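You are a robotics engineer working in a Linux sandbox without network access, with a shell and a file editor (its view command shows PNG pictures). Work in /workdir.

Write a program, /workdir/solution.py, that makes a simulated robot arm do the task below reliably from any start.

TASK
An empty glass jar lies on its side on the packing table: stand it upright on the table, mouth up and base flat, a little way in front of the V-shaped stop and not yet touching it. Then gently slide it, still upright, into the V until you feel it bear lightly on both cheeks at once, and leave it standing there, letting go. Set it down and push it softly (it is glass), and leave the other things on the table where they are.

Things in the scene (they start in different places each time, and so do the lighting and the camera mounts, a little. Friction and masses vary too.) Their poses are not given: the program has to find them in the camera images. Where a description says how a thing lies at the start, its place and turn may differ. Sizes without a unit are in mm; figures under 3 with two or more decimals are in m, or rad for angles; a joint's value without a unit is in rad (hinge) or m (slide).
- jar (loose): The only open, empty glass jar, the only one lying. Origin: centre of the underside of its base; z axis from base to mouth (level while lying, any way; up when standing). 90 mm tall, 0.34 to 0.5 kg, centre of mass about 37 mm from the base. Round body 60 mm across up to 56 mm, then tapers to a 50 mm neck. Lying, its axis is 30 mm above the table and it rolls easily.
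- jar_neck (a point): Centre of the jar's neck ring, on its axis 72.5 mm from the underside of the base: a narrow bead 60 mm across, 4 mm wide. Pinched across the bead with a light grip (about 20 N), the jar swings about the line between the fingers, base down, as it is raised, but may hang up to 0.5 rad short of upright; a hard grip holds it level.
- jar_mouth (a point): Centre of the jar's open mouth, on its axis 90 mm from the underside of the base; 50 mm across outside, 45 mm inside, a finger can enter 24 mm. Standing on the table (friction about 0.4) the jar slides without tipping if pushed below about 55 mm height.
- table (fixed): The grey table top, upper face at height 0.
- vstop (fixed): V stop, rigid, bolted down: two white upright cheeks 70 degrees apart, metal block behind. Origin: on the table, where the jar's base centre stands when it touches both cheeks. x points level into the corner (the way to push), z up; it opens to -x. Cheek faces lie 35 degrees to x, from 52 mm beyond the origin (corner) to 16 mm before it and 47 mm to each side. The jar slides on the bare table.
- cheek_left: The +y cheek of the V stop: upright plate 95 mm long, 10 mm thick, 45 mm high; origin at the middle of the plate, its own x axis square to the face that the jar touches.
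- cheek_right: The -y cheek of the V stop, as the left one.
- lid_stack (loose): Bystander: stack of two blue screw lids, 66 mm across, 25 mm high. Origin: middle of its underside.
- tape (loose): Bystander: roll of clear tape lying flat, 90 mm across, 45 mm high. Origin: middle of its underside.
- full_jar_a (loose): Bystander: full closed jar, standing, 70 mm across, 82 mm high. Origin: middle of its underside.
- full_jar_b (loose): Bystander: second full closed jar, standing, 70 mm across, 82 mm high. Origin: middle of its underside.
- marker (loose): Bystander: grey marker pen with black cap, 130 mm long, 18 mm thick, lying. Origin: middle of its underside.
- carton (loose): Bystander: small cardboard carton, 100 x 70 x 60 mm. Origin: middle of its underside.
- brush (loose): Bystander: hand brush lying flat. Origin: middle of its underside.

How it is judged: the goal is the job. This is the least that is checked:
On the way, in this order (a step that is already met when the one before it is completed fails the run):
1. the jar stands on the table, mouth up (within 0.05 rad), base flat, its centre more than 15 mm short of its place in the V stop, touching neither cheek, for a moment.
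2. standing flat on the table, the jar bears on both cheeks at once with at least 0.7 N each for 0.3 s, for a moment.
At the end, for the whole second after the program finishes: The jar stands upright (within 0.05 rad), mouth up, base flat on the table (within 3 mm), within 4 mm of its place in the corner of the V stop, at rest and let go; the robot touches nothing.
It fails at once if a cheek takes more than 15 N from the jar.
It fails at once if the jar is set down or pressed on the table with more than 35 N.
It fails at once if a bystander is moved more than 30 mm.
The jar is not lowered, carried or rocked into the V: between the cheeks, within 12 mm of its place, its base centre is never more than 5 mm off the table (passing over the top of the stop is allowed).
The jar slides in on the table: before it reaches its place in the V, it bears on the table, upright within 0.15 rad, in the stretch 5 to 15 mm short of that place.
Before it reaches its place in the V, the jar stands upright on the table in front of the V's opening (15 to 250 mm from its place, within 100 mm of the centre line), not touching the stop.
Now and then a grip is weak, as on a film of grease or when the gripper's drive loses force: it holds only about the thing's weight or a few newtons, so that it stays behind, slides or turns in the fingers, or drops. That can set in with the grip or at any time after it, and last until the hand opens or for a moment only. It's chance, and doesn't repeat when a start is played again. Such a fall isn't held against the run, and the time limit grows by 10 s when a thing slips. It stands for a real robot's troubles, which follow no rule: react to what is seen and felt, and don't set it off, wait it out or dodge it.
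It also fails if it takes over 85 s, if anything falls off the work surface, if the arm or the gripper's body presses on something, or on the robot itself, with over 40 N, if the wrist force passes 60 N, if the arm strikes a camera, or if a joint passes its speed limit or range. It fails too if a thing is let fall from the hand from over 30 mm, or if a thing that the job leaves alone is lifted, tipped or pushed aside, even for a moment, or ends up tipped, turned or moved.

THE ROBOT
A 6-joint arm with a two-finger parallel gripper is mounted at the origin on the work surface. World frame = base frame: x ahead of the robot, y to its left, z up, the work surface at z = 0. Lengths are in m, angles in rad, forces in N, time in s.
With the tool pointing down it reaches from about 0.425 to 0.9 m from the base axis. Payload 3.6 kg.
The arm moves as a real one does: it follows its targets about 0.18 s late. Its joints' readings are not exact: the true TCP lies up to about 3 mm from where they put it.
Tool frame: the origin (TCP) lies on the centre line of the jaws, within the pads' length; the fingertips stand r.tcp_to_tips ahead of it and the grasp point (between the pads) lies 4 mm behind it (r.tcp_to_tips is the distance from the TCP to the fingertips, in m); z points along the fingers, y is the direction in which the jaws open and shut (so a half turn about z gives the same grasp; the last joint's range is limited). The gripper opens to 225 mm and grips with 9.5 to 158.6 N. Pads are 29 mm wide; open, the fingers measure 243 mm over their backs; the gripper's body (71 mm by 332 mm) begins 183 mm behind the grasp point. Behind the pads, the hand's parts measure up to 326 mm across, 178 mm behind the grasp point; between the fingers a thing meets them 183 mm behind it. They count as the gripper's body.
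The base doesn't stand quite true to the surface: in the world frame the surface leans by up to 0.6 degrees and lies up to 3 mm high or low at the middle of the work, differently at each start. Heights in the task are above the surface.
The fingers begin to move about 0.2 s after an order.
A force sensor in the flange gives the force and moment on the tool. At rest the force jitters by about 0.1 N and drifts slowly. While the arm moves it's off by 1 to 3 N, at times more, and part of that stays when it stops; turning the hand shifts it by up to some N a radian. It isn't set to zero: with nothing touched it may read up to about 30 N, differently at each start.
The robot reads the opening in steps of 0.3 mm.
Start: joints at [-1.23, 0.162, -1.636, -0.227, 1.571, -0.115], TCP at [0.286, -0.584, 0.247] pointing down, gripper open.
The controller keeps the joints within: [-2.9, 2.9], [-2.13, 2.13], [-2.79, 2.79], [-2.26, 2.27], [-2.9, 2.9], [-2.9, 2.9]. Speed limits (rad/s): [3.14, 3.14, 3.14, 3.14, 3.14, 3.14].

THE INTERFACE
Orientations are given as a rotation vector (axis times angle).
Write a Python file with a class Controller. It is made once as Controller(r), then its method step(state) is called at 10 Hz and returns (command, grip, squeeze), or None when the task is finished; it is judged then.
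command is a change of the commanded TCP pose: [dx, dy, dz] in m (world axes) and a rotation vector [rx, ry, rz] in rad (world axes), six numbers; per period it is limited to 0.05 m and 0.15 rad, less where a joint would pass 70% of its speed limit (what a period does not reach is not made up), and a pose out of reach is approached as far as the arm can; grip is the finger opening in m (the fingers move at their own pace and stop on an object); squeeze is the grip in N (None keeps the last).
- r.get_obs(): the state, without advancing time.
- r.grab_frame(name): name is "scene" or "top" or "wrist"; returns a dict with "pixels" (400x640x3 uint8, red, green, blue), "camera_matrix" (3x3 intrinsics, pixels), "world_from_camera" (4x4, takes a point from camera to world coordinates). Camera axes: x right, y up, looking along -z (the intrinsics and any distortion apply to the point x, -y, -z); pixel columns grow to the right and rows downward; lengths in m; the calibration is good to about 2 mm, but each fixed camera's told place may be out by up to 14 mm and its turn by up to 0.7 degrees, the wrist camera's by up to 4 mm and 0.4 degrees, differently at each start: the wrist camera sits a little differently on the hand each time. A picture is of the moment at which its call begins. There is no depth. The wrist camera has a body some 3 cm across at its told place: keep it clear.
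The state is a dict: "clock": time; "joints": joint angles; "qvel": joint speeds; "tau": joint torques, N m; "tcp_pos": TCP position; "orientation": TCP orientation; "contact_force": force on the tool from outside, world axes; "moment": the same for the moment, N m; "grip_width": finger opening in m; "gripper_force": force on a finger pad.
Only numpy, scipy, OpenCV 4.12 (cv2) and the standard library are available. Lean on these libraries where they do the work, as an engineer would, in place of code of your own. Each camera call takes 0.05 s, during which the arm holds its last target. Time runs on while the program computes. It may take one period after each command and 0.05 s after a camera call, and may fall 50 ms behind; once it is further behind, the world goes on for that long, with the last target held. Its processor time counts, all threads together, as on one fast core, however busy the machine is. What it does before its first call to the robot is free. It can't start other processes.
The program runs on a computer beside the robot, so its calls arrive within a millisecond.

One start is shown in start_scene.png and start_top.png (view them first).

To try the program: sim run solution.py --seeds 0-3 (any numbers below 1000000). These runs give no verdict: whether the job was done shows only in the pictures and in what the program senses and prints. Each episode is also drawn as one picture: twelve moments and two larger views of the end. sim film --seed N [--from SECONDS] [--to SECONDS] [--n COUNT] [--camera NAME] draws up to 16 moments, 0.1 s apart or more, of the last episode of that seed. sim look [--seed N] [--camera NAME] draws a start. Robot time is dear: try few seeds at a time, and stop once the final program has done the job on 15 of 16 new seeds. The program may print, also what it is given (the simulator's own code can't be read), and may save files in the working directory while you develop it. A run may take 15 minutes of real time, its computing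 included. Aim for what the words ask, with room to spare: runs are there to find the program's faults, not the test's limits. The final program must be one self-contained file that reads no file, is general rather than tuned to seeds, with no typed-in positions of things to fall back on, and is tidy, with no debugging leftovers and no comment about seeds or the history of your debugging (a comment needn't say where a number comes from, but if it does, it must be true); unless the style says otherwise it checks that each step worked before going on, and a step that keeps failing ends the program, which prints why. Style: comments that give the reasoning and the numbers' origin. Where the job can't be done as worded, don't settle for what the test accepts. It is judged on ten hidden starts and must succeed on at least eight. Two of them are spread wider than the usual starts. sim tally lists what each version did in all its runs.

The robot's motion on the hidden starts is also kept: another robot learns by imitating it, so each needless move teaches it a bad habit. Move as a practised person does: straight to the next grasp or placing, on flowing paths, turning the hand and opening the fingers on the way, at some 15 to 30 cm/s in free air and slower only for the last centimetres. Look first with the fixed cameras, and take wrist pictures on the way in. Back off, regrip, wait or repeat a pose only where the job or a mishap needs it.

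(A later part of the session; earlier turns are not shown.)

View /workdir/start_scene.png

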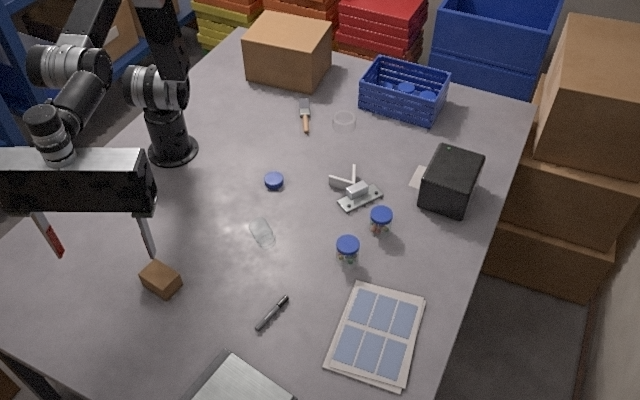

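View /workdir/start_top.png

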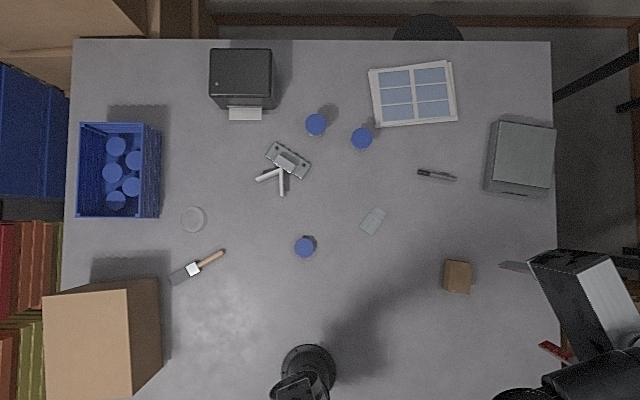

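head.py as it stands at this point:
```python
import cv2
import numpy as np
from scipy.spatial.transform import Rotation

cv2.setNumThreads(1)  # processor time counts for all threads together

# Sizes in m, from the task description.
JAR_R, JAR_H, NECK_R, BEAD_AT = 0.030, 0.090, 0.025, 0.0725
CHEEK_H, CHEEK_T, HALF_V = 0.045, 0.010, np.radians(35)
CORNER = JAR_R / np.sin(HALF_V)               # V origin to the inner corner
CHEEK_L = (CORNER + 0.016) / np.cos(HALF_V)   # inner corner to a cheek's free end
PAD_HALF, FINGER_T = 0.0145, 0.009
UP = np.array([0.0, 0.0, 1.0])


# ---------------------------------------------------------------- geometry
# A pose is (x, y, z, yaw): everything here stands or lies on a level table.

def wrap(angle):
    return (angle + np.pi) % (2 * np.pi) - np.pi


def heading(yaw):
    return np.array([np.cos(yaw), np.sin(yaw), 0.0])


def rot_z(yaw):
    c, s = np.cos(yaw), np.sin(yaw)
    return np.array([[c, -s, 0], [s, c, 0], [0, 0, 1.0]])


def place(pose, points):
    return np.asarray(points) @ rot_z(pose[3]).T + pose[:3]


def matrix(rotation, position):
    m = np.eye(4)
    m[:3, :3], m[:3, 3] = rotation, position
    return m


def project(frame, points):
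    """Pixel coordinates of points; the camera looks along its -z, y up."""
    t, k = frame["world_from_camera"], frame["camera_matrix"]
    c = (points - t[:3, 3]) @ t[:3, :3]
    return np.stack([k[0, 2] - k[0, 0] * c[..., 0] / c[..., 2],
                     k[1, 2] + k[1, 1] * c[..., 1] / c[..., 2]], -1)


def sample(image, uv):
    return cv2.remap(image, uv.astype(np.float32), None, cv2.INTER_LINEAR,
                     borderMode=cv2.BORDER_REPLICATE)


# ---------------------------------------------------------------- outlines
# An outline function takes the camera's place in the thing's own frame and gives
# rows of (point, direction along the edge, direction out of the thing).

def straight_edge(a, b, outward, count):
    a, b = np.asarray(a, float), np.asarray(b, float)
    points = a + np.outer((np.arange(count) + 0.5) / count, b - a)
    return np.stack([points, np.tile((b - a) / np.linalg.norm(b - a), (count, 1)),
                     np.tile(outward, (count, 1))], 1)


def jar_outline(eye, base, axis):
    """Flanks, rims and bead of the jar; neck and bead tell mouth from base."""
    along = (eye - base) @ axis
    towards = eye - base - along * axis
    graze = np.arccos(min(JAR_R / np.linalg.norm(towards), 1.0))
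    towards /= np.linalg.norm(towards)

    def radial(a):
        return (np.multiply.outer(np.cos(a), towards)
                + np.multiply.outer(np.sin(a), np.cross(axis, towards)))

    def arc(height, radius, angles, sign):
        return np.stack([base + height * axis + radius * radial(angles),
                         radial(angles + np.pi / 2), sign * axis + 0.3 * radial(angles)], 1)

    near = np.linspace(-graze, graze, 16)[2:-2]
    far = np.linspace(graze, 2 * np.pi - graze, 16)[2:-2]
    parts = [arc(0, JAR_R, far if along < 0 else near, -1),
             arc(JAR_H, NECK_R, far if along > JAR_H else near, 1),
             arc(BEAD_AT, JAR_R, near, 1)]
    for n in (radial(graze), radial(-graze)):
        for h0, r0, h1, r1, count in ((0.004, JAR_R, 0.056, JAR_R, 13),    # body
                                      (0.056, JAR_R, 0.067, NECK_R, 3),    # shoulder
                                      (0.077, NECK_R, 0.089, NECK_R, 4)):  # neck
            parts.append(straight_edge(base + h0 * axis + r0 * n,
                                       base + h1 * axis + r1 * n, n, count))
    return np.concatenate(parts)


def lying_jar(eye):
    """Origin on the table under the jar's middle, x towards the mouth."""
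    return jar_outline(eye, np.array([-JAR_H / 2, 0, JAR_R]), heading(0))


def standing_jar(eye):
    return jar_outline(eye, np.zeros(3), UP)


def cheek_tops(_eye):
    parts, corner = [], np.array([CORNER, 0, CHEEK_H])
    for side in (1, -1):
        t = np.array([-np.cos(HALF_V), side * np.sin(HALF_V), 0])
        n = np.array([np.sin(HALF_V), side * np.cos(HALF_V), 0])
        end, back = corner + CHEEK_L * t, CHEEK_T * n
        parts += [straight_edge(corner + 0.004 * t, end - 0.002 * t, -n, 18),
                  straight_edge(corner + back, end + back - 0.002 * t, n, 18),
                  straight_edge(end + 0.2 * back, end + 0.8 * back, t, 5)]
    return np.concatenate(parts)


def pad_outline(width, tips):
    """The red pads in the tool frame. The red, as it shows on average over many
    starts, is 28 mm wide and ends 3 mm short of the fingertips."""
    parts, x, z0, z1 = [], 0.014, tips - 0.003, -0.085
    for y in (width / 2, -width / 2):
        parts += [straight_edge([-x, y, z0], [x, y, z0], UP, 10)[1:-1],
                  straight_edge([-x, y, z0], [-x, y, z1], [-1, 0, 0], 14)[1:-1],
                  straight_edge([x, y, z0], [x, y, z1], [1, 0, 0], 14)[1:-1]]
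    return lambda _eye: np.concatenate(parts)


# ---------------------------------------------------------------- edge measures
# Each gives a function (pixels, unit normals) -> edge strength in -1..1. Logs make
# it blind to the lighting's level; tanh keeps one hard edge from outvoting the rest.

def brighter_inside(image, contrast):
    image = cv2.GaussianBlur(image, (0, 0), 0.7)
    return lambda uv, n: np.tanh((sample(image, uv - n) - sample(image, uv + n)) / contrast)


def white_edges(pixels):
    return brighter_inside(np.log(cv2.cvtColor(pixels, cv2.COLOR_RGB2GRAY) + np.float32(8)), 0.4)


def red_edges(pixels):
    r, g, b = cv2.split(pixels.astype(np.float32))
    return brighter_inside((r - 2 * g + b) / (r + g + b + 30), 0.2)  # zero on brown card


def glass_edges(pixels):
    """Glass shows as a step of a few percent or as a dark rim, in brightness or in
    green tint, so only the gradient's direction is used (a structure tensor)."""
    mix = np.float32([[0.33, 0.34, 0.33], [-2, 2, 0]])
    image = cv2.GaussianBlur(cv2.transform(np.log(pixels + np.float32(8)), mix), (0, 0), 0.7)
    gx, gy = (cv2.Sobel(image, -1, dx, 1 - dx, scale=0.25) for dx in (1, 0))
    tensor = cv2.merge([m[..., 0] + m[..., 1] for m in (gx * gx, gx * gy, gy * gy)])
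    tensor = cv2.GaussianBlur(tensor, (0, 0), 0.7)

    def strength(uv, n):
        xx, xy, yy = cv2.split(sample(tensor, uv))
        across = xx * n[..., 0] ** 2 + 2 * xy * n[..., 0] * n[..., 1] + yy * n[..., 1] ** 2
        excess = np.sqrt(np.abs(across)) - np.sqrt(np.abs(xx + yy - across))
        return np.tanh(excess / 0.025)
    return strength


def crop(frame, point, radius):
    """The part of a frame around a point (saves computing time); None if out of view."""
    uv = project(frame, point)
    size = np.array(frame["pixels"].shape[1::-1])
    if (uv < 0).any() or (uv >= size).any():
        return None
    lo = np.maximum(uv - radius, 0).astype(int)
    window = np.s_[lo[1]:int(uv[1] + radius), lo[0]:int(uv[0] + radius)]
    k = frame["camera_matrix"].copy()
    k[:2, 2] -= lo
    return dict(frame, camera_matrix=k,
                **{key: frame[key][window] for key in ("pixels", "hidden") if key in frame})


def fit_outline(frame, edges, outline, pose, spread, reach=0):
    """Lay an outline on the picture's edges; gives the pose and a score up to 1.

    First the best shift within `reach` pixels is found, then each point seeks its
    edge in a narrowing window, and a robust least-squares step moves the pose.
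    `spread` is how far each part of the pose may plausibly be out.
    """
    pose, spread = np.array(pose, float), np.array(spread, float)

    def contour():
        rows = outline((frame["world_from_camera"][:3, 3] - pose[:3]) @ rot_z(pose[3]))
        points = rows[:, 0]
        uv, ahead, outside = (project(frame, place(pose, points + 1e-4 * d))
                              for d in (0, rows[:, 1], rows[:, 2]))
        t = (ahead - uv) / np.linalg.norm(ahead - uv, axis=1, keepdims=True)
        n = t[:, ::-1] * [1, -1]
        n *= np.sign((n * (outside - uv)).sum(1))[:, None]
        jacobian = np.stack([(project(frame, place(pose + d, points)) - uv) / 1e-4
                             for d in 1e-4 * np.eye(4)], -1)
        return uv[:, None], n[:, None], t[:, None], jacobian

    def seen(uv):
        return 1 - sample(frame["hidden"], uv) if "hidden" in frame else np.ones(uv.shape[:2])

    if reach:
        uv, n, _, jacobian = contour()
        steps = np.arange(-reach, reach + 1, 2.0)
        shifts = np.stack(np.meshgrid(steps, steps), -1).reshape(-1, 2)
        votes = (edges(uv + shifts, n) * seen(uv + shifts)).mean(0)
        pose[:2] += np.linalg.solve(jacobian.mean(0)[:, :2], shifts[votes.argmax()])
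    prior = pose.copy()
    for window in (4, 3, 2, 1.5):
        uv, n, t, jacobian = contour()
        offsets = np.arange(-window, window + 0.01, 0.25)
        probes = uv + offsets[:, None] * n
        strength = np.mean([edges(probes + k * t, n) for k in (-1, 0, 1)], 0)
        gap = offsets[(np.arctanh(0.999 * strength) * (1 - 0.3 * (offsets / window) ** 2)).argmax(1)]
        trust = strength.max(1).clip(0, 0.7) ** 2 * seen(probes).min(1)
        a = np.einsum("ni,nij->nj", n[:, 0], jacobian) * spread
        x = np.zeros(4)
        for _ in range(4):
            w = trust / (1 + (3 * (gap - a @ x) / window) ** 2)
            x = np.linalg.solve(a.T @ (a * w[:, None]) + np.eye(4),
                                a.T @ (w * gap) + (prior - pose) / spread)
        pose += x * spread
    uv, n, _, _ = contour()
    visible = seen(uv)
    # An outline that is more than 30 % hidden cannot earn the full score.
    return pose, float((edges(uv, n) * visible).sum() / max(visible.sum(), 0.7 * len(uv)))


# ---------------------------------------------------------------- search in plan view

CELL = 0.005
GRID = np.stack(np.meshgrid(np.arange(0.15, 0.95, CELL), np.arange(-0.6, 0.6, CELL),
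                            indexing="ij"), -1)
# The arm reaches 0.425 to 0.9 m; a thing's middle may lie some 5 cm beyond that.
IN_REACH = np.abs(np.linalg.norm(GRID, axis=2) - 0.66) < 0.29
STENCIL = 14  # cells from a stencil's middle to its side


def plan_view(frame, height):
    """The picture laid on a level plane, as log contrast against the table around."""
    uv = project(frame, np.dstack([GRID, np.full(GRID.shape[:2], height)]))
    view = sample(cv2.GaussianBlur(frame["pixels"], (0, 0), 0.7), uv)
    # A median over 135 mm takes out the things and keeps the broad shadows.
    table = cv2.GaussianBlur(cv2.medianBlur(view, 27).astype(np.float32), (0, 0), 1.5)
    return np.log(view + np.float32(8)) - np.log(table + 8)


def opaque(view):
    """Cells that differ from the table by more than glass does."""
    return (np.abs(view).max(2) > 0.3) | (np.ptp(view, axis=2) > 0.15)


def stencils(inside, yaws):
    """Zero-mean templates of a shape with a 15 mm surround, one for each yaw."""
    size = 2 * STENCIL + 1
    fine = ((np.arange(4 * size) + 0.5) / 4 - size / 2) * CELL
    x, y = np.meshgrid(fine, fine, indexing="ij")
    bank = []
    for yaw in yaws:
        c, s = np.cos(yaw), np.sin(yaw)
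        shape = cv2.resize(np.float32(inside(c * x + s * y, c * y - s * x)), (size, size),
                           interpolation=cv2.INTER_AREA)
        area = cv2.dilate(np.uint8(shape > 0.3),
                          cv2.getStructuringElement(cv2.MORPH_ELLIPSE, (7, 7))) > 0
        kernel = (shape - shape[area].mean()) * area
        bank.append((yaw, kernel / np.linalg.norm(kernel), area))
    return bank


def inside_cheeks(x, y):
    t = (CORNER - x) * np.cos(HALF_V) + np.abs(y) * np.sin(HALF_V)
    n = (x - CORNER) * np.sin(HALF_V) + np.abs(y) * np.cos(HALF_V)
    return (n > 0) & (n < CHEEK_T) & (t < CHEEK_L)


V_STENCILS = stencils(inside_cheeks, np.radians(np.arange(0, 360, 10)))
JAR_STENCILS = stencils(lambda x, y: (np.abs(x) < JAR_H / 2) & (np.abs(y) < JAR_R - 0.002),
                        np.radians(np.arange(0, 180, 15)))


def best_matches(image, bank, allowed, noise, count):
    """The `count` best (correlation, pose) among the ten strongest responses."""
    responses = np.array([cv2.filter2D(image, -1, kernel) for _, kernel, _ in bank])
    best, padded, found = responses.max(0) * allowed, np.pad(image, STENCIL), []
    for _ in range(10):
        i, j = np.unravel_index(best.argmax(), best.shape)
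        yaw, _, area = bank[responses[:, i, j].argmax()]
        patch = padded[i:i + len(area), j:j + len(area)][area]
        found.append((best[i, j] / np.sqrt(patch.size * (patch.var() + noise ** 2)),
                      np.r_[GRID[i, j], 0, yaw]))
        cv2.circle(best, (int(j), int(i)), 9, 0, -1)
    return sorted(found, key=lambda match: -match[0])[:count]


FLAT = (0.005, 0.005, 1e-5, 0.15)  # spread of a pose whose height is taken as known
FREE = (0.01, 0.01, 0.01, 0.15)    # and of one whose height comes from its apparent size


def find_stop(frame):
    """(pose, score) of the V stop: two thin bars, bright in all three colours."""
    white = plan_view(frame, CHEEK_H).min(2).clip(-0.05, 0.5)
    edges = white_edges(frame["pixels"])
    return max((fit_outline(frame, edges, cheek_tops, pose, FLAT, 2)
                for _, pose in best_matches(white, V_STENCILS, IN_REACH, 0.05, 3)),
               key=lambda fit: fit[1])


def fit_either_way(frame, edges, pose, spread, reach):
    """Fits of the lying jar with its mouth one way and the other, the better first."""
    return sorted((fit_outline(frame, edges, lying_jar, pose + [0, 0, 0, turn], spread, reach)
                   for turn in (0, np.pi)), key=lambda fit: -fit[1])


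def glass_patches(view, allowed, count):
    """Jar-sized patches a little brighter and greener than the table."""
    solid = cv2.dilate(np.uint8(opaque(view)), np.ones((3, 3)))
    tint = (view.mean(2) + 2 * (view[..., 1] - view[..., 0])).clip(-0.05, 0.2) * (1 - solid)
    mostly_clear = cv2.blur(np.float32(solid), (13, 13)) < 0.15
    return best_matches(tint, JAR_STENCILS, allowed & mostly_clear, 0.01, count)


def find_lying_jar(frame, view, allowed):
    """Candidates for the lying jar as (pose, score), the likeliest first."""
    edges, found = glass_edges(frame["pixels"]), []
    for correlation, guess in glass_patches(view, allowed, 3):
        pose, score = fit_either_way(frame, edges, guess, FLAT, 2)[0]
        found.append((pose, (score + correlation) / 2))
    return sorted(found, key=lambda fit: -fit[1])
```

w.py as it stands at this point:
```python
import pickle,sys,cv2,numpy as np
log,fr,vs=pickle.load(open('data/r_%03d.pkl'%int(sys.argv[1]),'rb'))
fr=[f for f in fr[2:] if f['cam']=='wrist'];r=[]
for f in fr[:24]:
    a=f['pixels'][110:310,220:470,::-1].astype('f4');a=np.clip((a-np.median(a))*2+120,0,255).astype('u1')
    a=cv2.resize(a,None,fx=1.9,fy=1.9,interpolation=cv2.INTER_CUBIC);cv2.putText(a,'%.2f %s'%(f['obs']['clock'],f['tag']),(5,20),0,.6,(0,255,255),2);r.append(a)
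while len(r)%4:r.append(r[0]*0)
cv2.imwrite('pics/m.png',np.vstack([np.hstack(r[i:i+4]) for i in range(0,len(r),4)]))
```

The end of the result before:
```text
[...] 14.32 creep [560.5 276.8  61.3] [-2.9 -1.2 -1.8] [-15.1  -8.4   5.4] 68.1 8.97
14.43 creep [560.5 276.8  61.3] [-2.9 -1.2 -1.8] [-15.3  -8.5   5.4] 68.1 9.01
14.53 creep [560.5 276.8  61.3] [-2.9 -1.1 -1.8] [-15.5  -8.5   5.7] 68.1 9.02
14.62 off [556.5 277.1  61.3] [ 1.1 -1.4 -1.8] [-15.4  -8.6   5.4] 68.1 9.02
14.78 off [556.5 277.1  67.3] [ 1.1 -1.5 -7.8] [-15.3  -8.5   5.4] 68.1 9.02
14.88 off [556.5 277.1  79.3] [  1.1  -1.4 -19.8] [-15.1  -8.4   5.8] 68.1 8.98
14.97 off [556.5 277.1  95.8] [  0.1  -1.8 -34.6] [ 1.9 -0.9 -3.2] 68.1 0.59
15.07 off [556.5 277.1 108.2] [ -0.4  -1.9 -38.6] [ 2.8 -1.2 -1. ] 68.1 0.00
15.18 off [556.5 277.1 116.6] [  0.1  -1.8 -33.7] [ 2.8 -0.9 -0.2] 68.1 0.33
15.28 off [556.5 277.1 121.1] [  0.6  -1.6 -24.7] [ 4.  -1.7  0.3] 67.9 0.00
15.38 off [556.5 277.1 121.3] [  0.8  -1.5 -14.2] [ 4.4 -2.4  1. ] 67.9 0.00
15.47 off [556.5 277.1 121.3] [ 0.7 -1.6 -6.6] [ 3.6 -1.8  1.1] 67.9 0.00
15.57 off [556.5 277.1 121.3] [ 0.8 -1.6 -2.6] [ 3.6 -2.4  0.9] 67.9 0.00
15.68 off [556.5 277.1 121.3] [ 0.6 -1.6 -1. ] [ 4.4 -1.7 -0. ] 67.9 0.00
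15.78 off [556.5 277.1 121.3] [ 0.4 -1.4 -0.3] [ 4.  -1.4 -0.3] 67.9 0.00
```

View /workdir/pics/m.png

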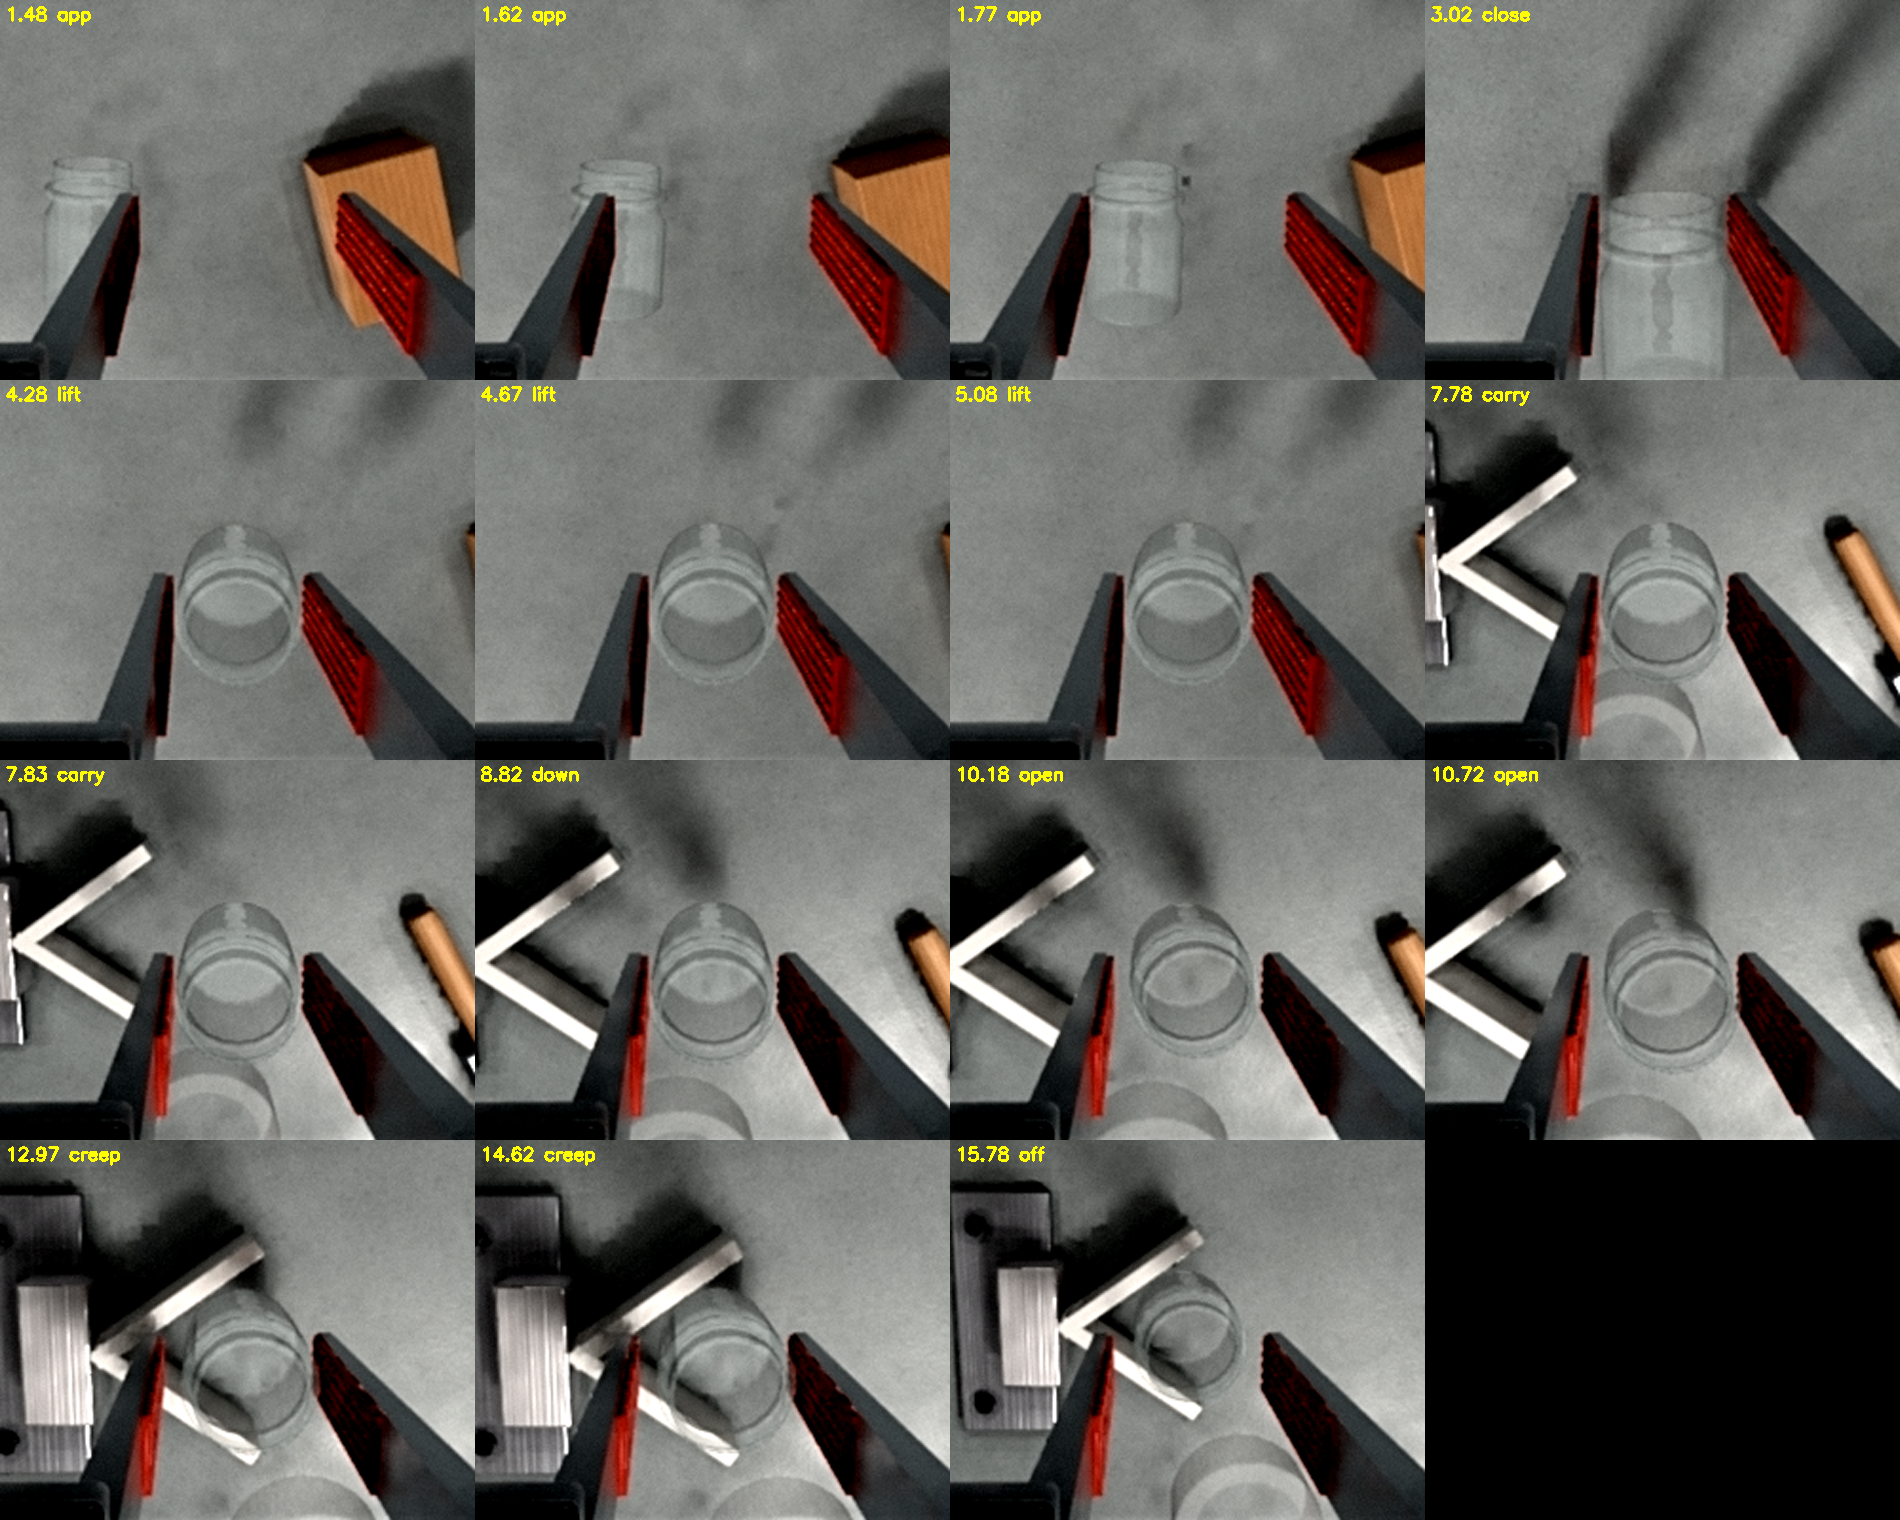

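```bash
cd /workdir; python3 - <<'E'
s=open('head.py').read()
a=s.index('def standing_jar');b=s.index('def cheek_tops')
s=s[:a]+'''def jar_from_above(eye, base, axis):
    """Seen from near its axis the jar shows rings: both edges of the mouth, the bead,
    and the half of the base that is not behind glass."""
    towards = eye - base - ((eye - base) @ axis) * axis
    towards /= np.linalg.norm(towards)
    parts = []
    for height, radius, span, count in ((JAR_H, NECK_R, 2.9, 16), (JAR_H, 0.0225, 2.9, 16),
                                        (BEAD_AT, JAR_R, 2.9, 16), (0, JAR_R, 1.2, 20)):
        a = np.linspace(-span, span, count)[:, None]
        radial = np.cos(a) * towards + np.sin(a) * np.cross(axis, towards)
        parts.append(np.stack([base + height * axis + radius * radial,
                               np.cross(axis, radial), radial], 1))
    return np.concatenate(parts)


def standing_jar(eye):
    return jar_from_above(eye, np.zeros(3), UP)


def hanging_jar(eye):
    """Origin at the bead, y up the jar, z along the jaws: the pose's yaw is the swing."""
    return jar_from_above(eye, np.array([0, -BEAD_AT, 0]), heading(np.pi / 2))


'''+s[b:]
s=s.replace("CHEEK_L = (CORNER + 0.016) / np.cos(HALF_V)   #","CHEEK_L = 0.0828   #")
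open('head.py','w').write(s)
E
cat > t5.py <<'E'
from head import *
import pickle
np.set_printoptions(precision=2,suppress=True,linewidth=200)
log,fr,vs=pickle.load(open('data/r_001.pkl','rb'))
def draw(f,outline,pose):
    o=outline((f['world_from_camera'][:3,3]-pose[:3])@rot_z(pose[3]));uv=project(f,place(pose,o[:,0]));c=(uv.mean(0)-55).astype(int)
    a=f['pixels'][c[1]:c[1]+110,c[0]:c[0]+110,::-1].astype('f4');a=np.clip((a-np.median(a))*3+120,0,255).astype('u1')
    im=cv2.resize(a,None,fx=4,fy=4,interpolation=cv2.INTER_CUBIC)
    for p in uv: cv2.circle(im,tuple(((p-c+.5)*4).astype(int)),1,(0,0,255),-1)
    return im
ims=[]
for f in fr:
    if f['cam']!='wrist' or f['obs']['clock']<4: continue
    o=f['obs'];H=matrix(Rotation.from_rotvec(o['orientation']).as_matrix(),o['tcp_pos'])
    T=vs['mount']@np.linalg.inv(H)@f['world_from_camera'];e=glass_edges(f['pixels'])
    if o['clock']<9:
        g=dict(f,world_from_camera=matrix([[1,0,0],[0,0,-1],[0,1,0]],0)@T)
        r=[fit_outline(g,e,hanging_jar,[-.0055,.002,0,t],[.003,.005,.001,.1]) for t in(0,-.15,-.3,-.45)]
        print(o['clock'],[(p*1e3,round(s,2)) for p,s in r]);ims.append(draw(g,hanging_jar,r[0][0]))
    else:
        g=dict(f,world_from_camera=H@T);V,sv=fit_outline(g,white_edges(f['pixels']),cheek_tops,[.5594,.2769,0,-.0685],FREE,4)
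        for sp in (FLAT,FREE):
            p,s=fit_outline(g,e,standing_jar,np.r_[o['tcp_pos'][:2],.003,0],sp,14);print(o['clock'],p*1e3,s,(p-V)[:3]@rot_z(V[3])*1e3,V*1e3,sv)
        ims.append(draw(g,standing_jar,p))
ims+=[ims[0]*0]*(-len(ims)%4)
cv2.imwrite('pics/m.png',np.vstack([np.hstack(ims[i:i+4]) for i in range(0,len(ims),4)]))
for l in log:
    if 11.2<l['clock']<14.6: print(l['clock'],l['contact_force'],l['moment']*10,l['gripper_force'])
E
python3 t5.py
```

View /workdir/pics/m.png

```text
4.275 [(array([ -4.64,   3.69,  -0.36, -30.08]), 0.64), (array([  -8.04,   -1.6 ,   -0.37, -172.99]), 0.76), (array([  -4.91,   -0.24,   -0.66, -315.97]), 0.76), (array([  -3.7 ,    2.6 ,    0.18, -414.72]), 0.71)]
4.675 [(array([ -4.66,   3.39,  -0.31, -11.17]), 0.6), (array([  -7.48,   -1.41,   -0.3 , -176.27]), 0.76), (array([  -5.43,   -0.14,   -0.12, -284.09]), 0.81), (array([  -3.89,    1.93,    0.1 , -411.48]), 0.7)]
5.075 [(array([-4.39,  3.18, -0.4 , -5.62]), 0.63), (array([  -5.77,    1.49,   -0.06, -188.29]), 0.77), (array([  -5.44,    0.22,   -0.04, -283.31]), 0.82), (array([  -3.87,    2.17,    0.05, -407.24]), 0.73)]
7.775 [(array([-4.08,  1.33,  0.71, -3.99]), 0.74), (array([  -5.31,   -0.11,    0.9 , -174.96]), 0.75), (array([  -4.45,   -0.86,    0.16, -296.21]), 0.79), (array([  -3.14,    4.03,   -0.29, -502.84]), 0.62)]
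7.825 [(array([-3.95,  1.43,  0.76, -2.22]), 0.73), (array([  -4.93,    1.13,    0.81, -183.16]), 0.74), (array([  -4.87,   -0.65,    0.29, -289.06]), 0.79), (array([  -4.66,    2.15,   -0.35, -491.5 ]), 0.63)]
8.825 [(array([-3.89,  0.85,  0.68, -6.97]), 0.74), (array([  -5.68,    0.02,    0.68, -172.65]), 0.75), (array([  -4.46,    0.28,    0.01, -295.66]), 0.78), (array([  -4.26,    2.14,   -0.29, -489.02]), 0.63)]
10.175 [496.81 285.69   3.     0.02] 0.7533657382183255 [-62.18   5.29   2.44] [558.52 276.37   0.55 -65.14] 0.6088262206658993
10.175 [496.72 286.39   0.27   0.  ] 0.7522529657923139 [-62.31   5.98  -0.29] [558.52 276.37   0.55 -65.14] 0.6088262206658993
10.725 [496.41 285.64   3.    -0.01] 0.663715670566808 [-62.63   5.03   2.88] [558.57 276.49   0.12 -65.96] 0.6306180528524082
10.725 [496.51 286.38  -0.1    0.01] 0.6684758496098511 [-62.58   5.77  -0.22] [558.57 276.49   0.12 -65.96] 0.6306180528524082
12.975 [556.89 278.84   3.     0.02] 0.6744494050654667 [-1.59  2.39  3.69] [558.32 276.35  -0.69 -64.65] 0.48617812739003724
12.975 [557.16 281.02  -4.2    0.01] 0.6774369723079555 [-1.46  4.58 -3.51] [558.32 276.35  -0.69 -64.65] 0.48617812739003724
14.625 [552.66 279.08   3.    -0.02] 0.7615084209747053 [-5.79  2.32  3.82] [558.29 276.39  -0.82 -65.3 ] 0.4994183726915408
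14.625 [552.72 278.87   3.51  -0.01] 0.7629602790569768 [-5.72  2.11  4.33] [558.29 276.39  -0.82 -65.3 ] 0.4994183726915408
15.775 [553.19 279.75   3.     0.01] 0.8372886662394349 [-5.51  3.13  3.52] [558.47 276.25  -0.52 -67.9 ] 0.6068388662562229
15.775 [553.16 280.09   1.3    0.01] 0.837655258260824 [-5.56  3.47  1.82] [558.47 276.25  -0.52 -67.9 ] 0.6068388662562229
11.275 [  7.88  11.74 -22.1 ] [5.14 4.61 1.51] 0.8636625297367573
11.375 [  8.16  11.16 -22.7 ] [4.82 4.63 1.75] 0.88536461815238
11.475 [  8.55  11.6  -23.77] [4.9  4.65 1.54] 0.8838930353522301
11.575 [  8.43  11.73 -22.45] [5.17 4.71 1.64] 0.8864108473062515
11.675 [  8.26  11.06 -22.16] [5.01 4.66 1.57] 0.8883530460298061
11.775 [  8.37  11.3  -22.17] [5.01 4.84 1.49] 0.8889773301780224
11.875 [  7.94  11.15 -22.85] [4.92 4.68 1.37] 0.8894846588373184
11.975 [  8.7   11.16 -22.82] [4.97 4.83 1.41] 0.8900939114391804
12.075 [  8.57  11.97 -22.75] [4.87 4.64 1.53] 0.8901621960103512
12.175 [  8.48  11.54 -22.94] [4.96 4.82 1.53] 0.8904760144650936
12.275 [  8.    12.29 -22.68] [5.23 5.   1.49] 0.8905833028256893
12.375 [  8.06  11.98 -22.86] [4.95 4.99 1.4 ] 0.891114491969347
12.475 [  7.93  12.1  -22.06] [5.05 4.53 1.55] 0.8909511007368565
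12.575 [  8.46  12.33 -22.41] [5.05 4.61 1.37] 0.8908490091562271
12.675 [  8.11  11.5  -22.76] [5.05 4.85 1.39] 0.8911959081888199
12.775 [  3.66   9.82 -19.55] [-2.85 24.28  2.66] 3.7472672760486603
12.875 [ -0.55   7.88 -20.06] [-8.64 37.23  3.3 ] 5.324210822582245
12.975 [ -2.05   6.74 -19.32] [-11.55  43.33   3.76] 6.165704280138016
13.125 [ -3.22   6.49 -18.86] [-12.86  46.86   3.96] 6.599312424659729
13.225 [ -3.85   6.12 -18.78] [-13.53  48.46   3.79] 6.812598556280136
13.325 [ -4.24   5.88 -18.78] [-14.04  50.28   4.15] 7.026862800121307
13.425 [ -4.7    6.03 -18.39] [-14.77  51.96   4.2 ] 7.242204397916794
13.525 [ -5.26   5.77 -18.2 ] [-15.51  53.51   4.11] 7.460180819034576
13.625 [ -5.8    5.53 -18.26] [-15.92  55.27   4.27] 7.67802357673645
13.725 [ -6.46   5.28 -17.95] [-16.75  57.     4.31] 7.899529337882996
13.825 [ -6.61   5.2  -17.72] [-17.54  58.54   4.26] 8.122631013393402
13.925 [ -7.05   4.9  -17.29] [-17.79  60.46   4.58] 8.353281319141388
14.025 [ -7.71   4.88 -17.23] [-18.58  62.12   4.62] 8.587218225002289
14.125 [ -8.07   4.88 -17.04] [-19.06  63.51   4.59] 8.788242638111115
14.225 [ -8.16   4.94 -16.92] [-19.35  64.44   4.67] 8.87924998998642
14.325 [ -8.27   4.81 -16.8 ] [-19.54  65.05   4.74] 8.969882726669312
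14.425 [ -8.49   4.71 -16.77] [-19.49  65.4    4.64] 9.010562002658844
14.525 [ -8.66   4.7  -16.5 ] [-19.67  65.56   4.7 ] 9.017913937568665
```

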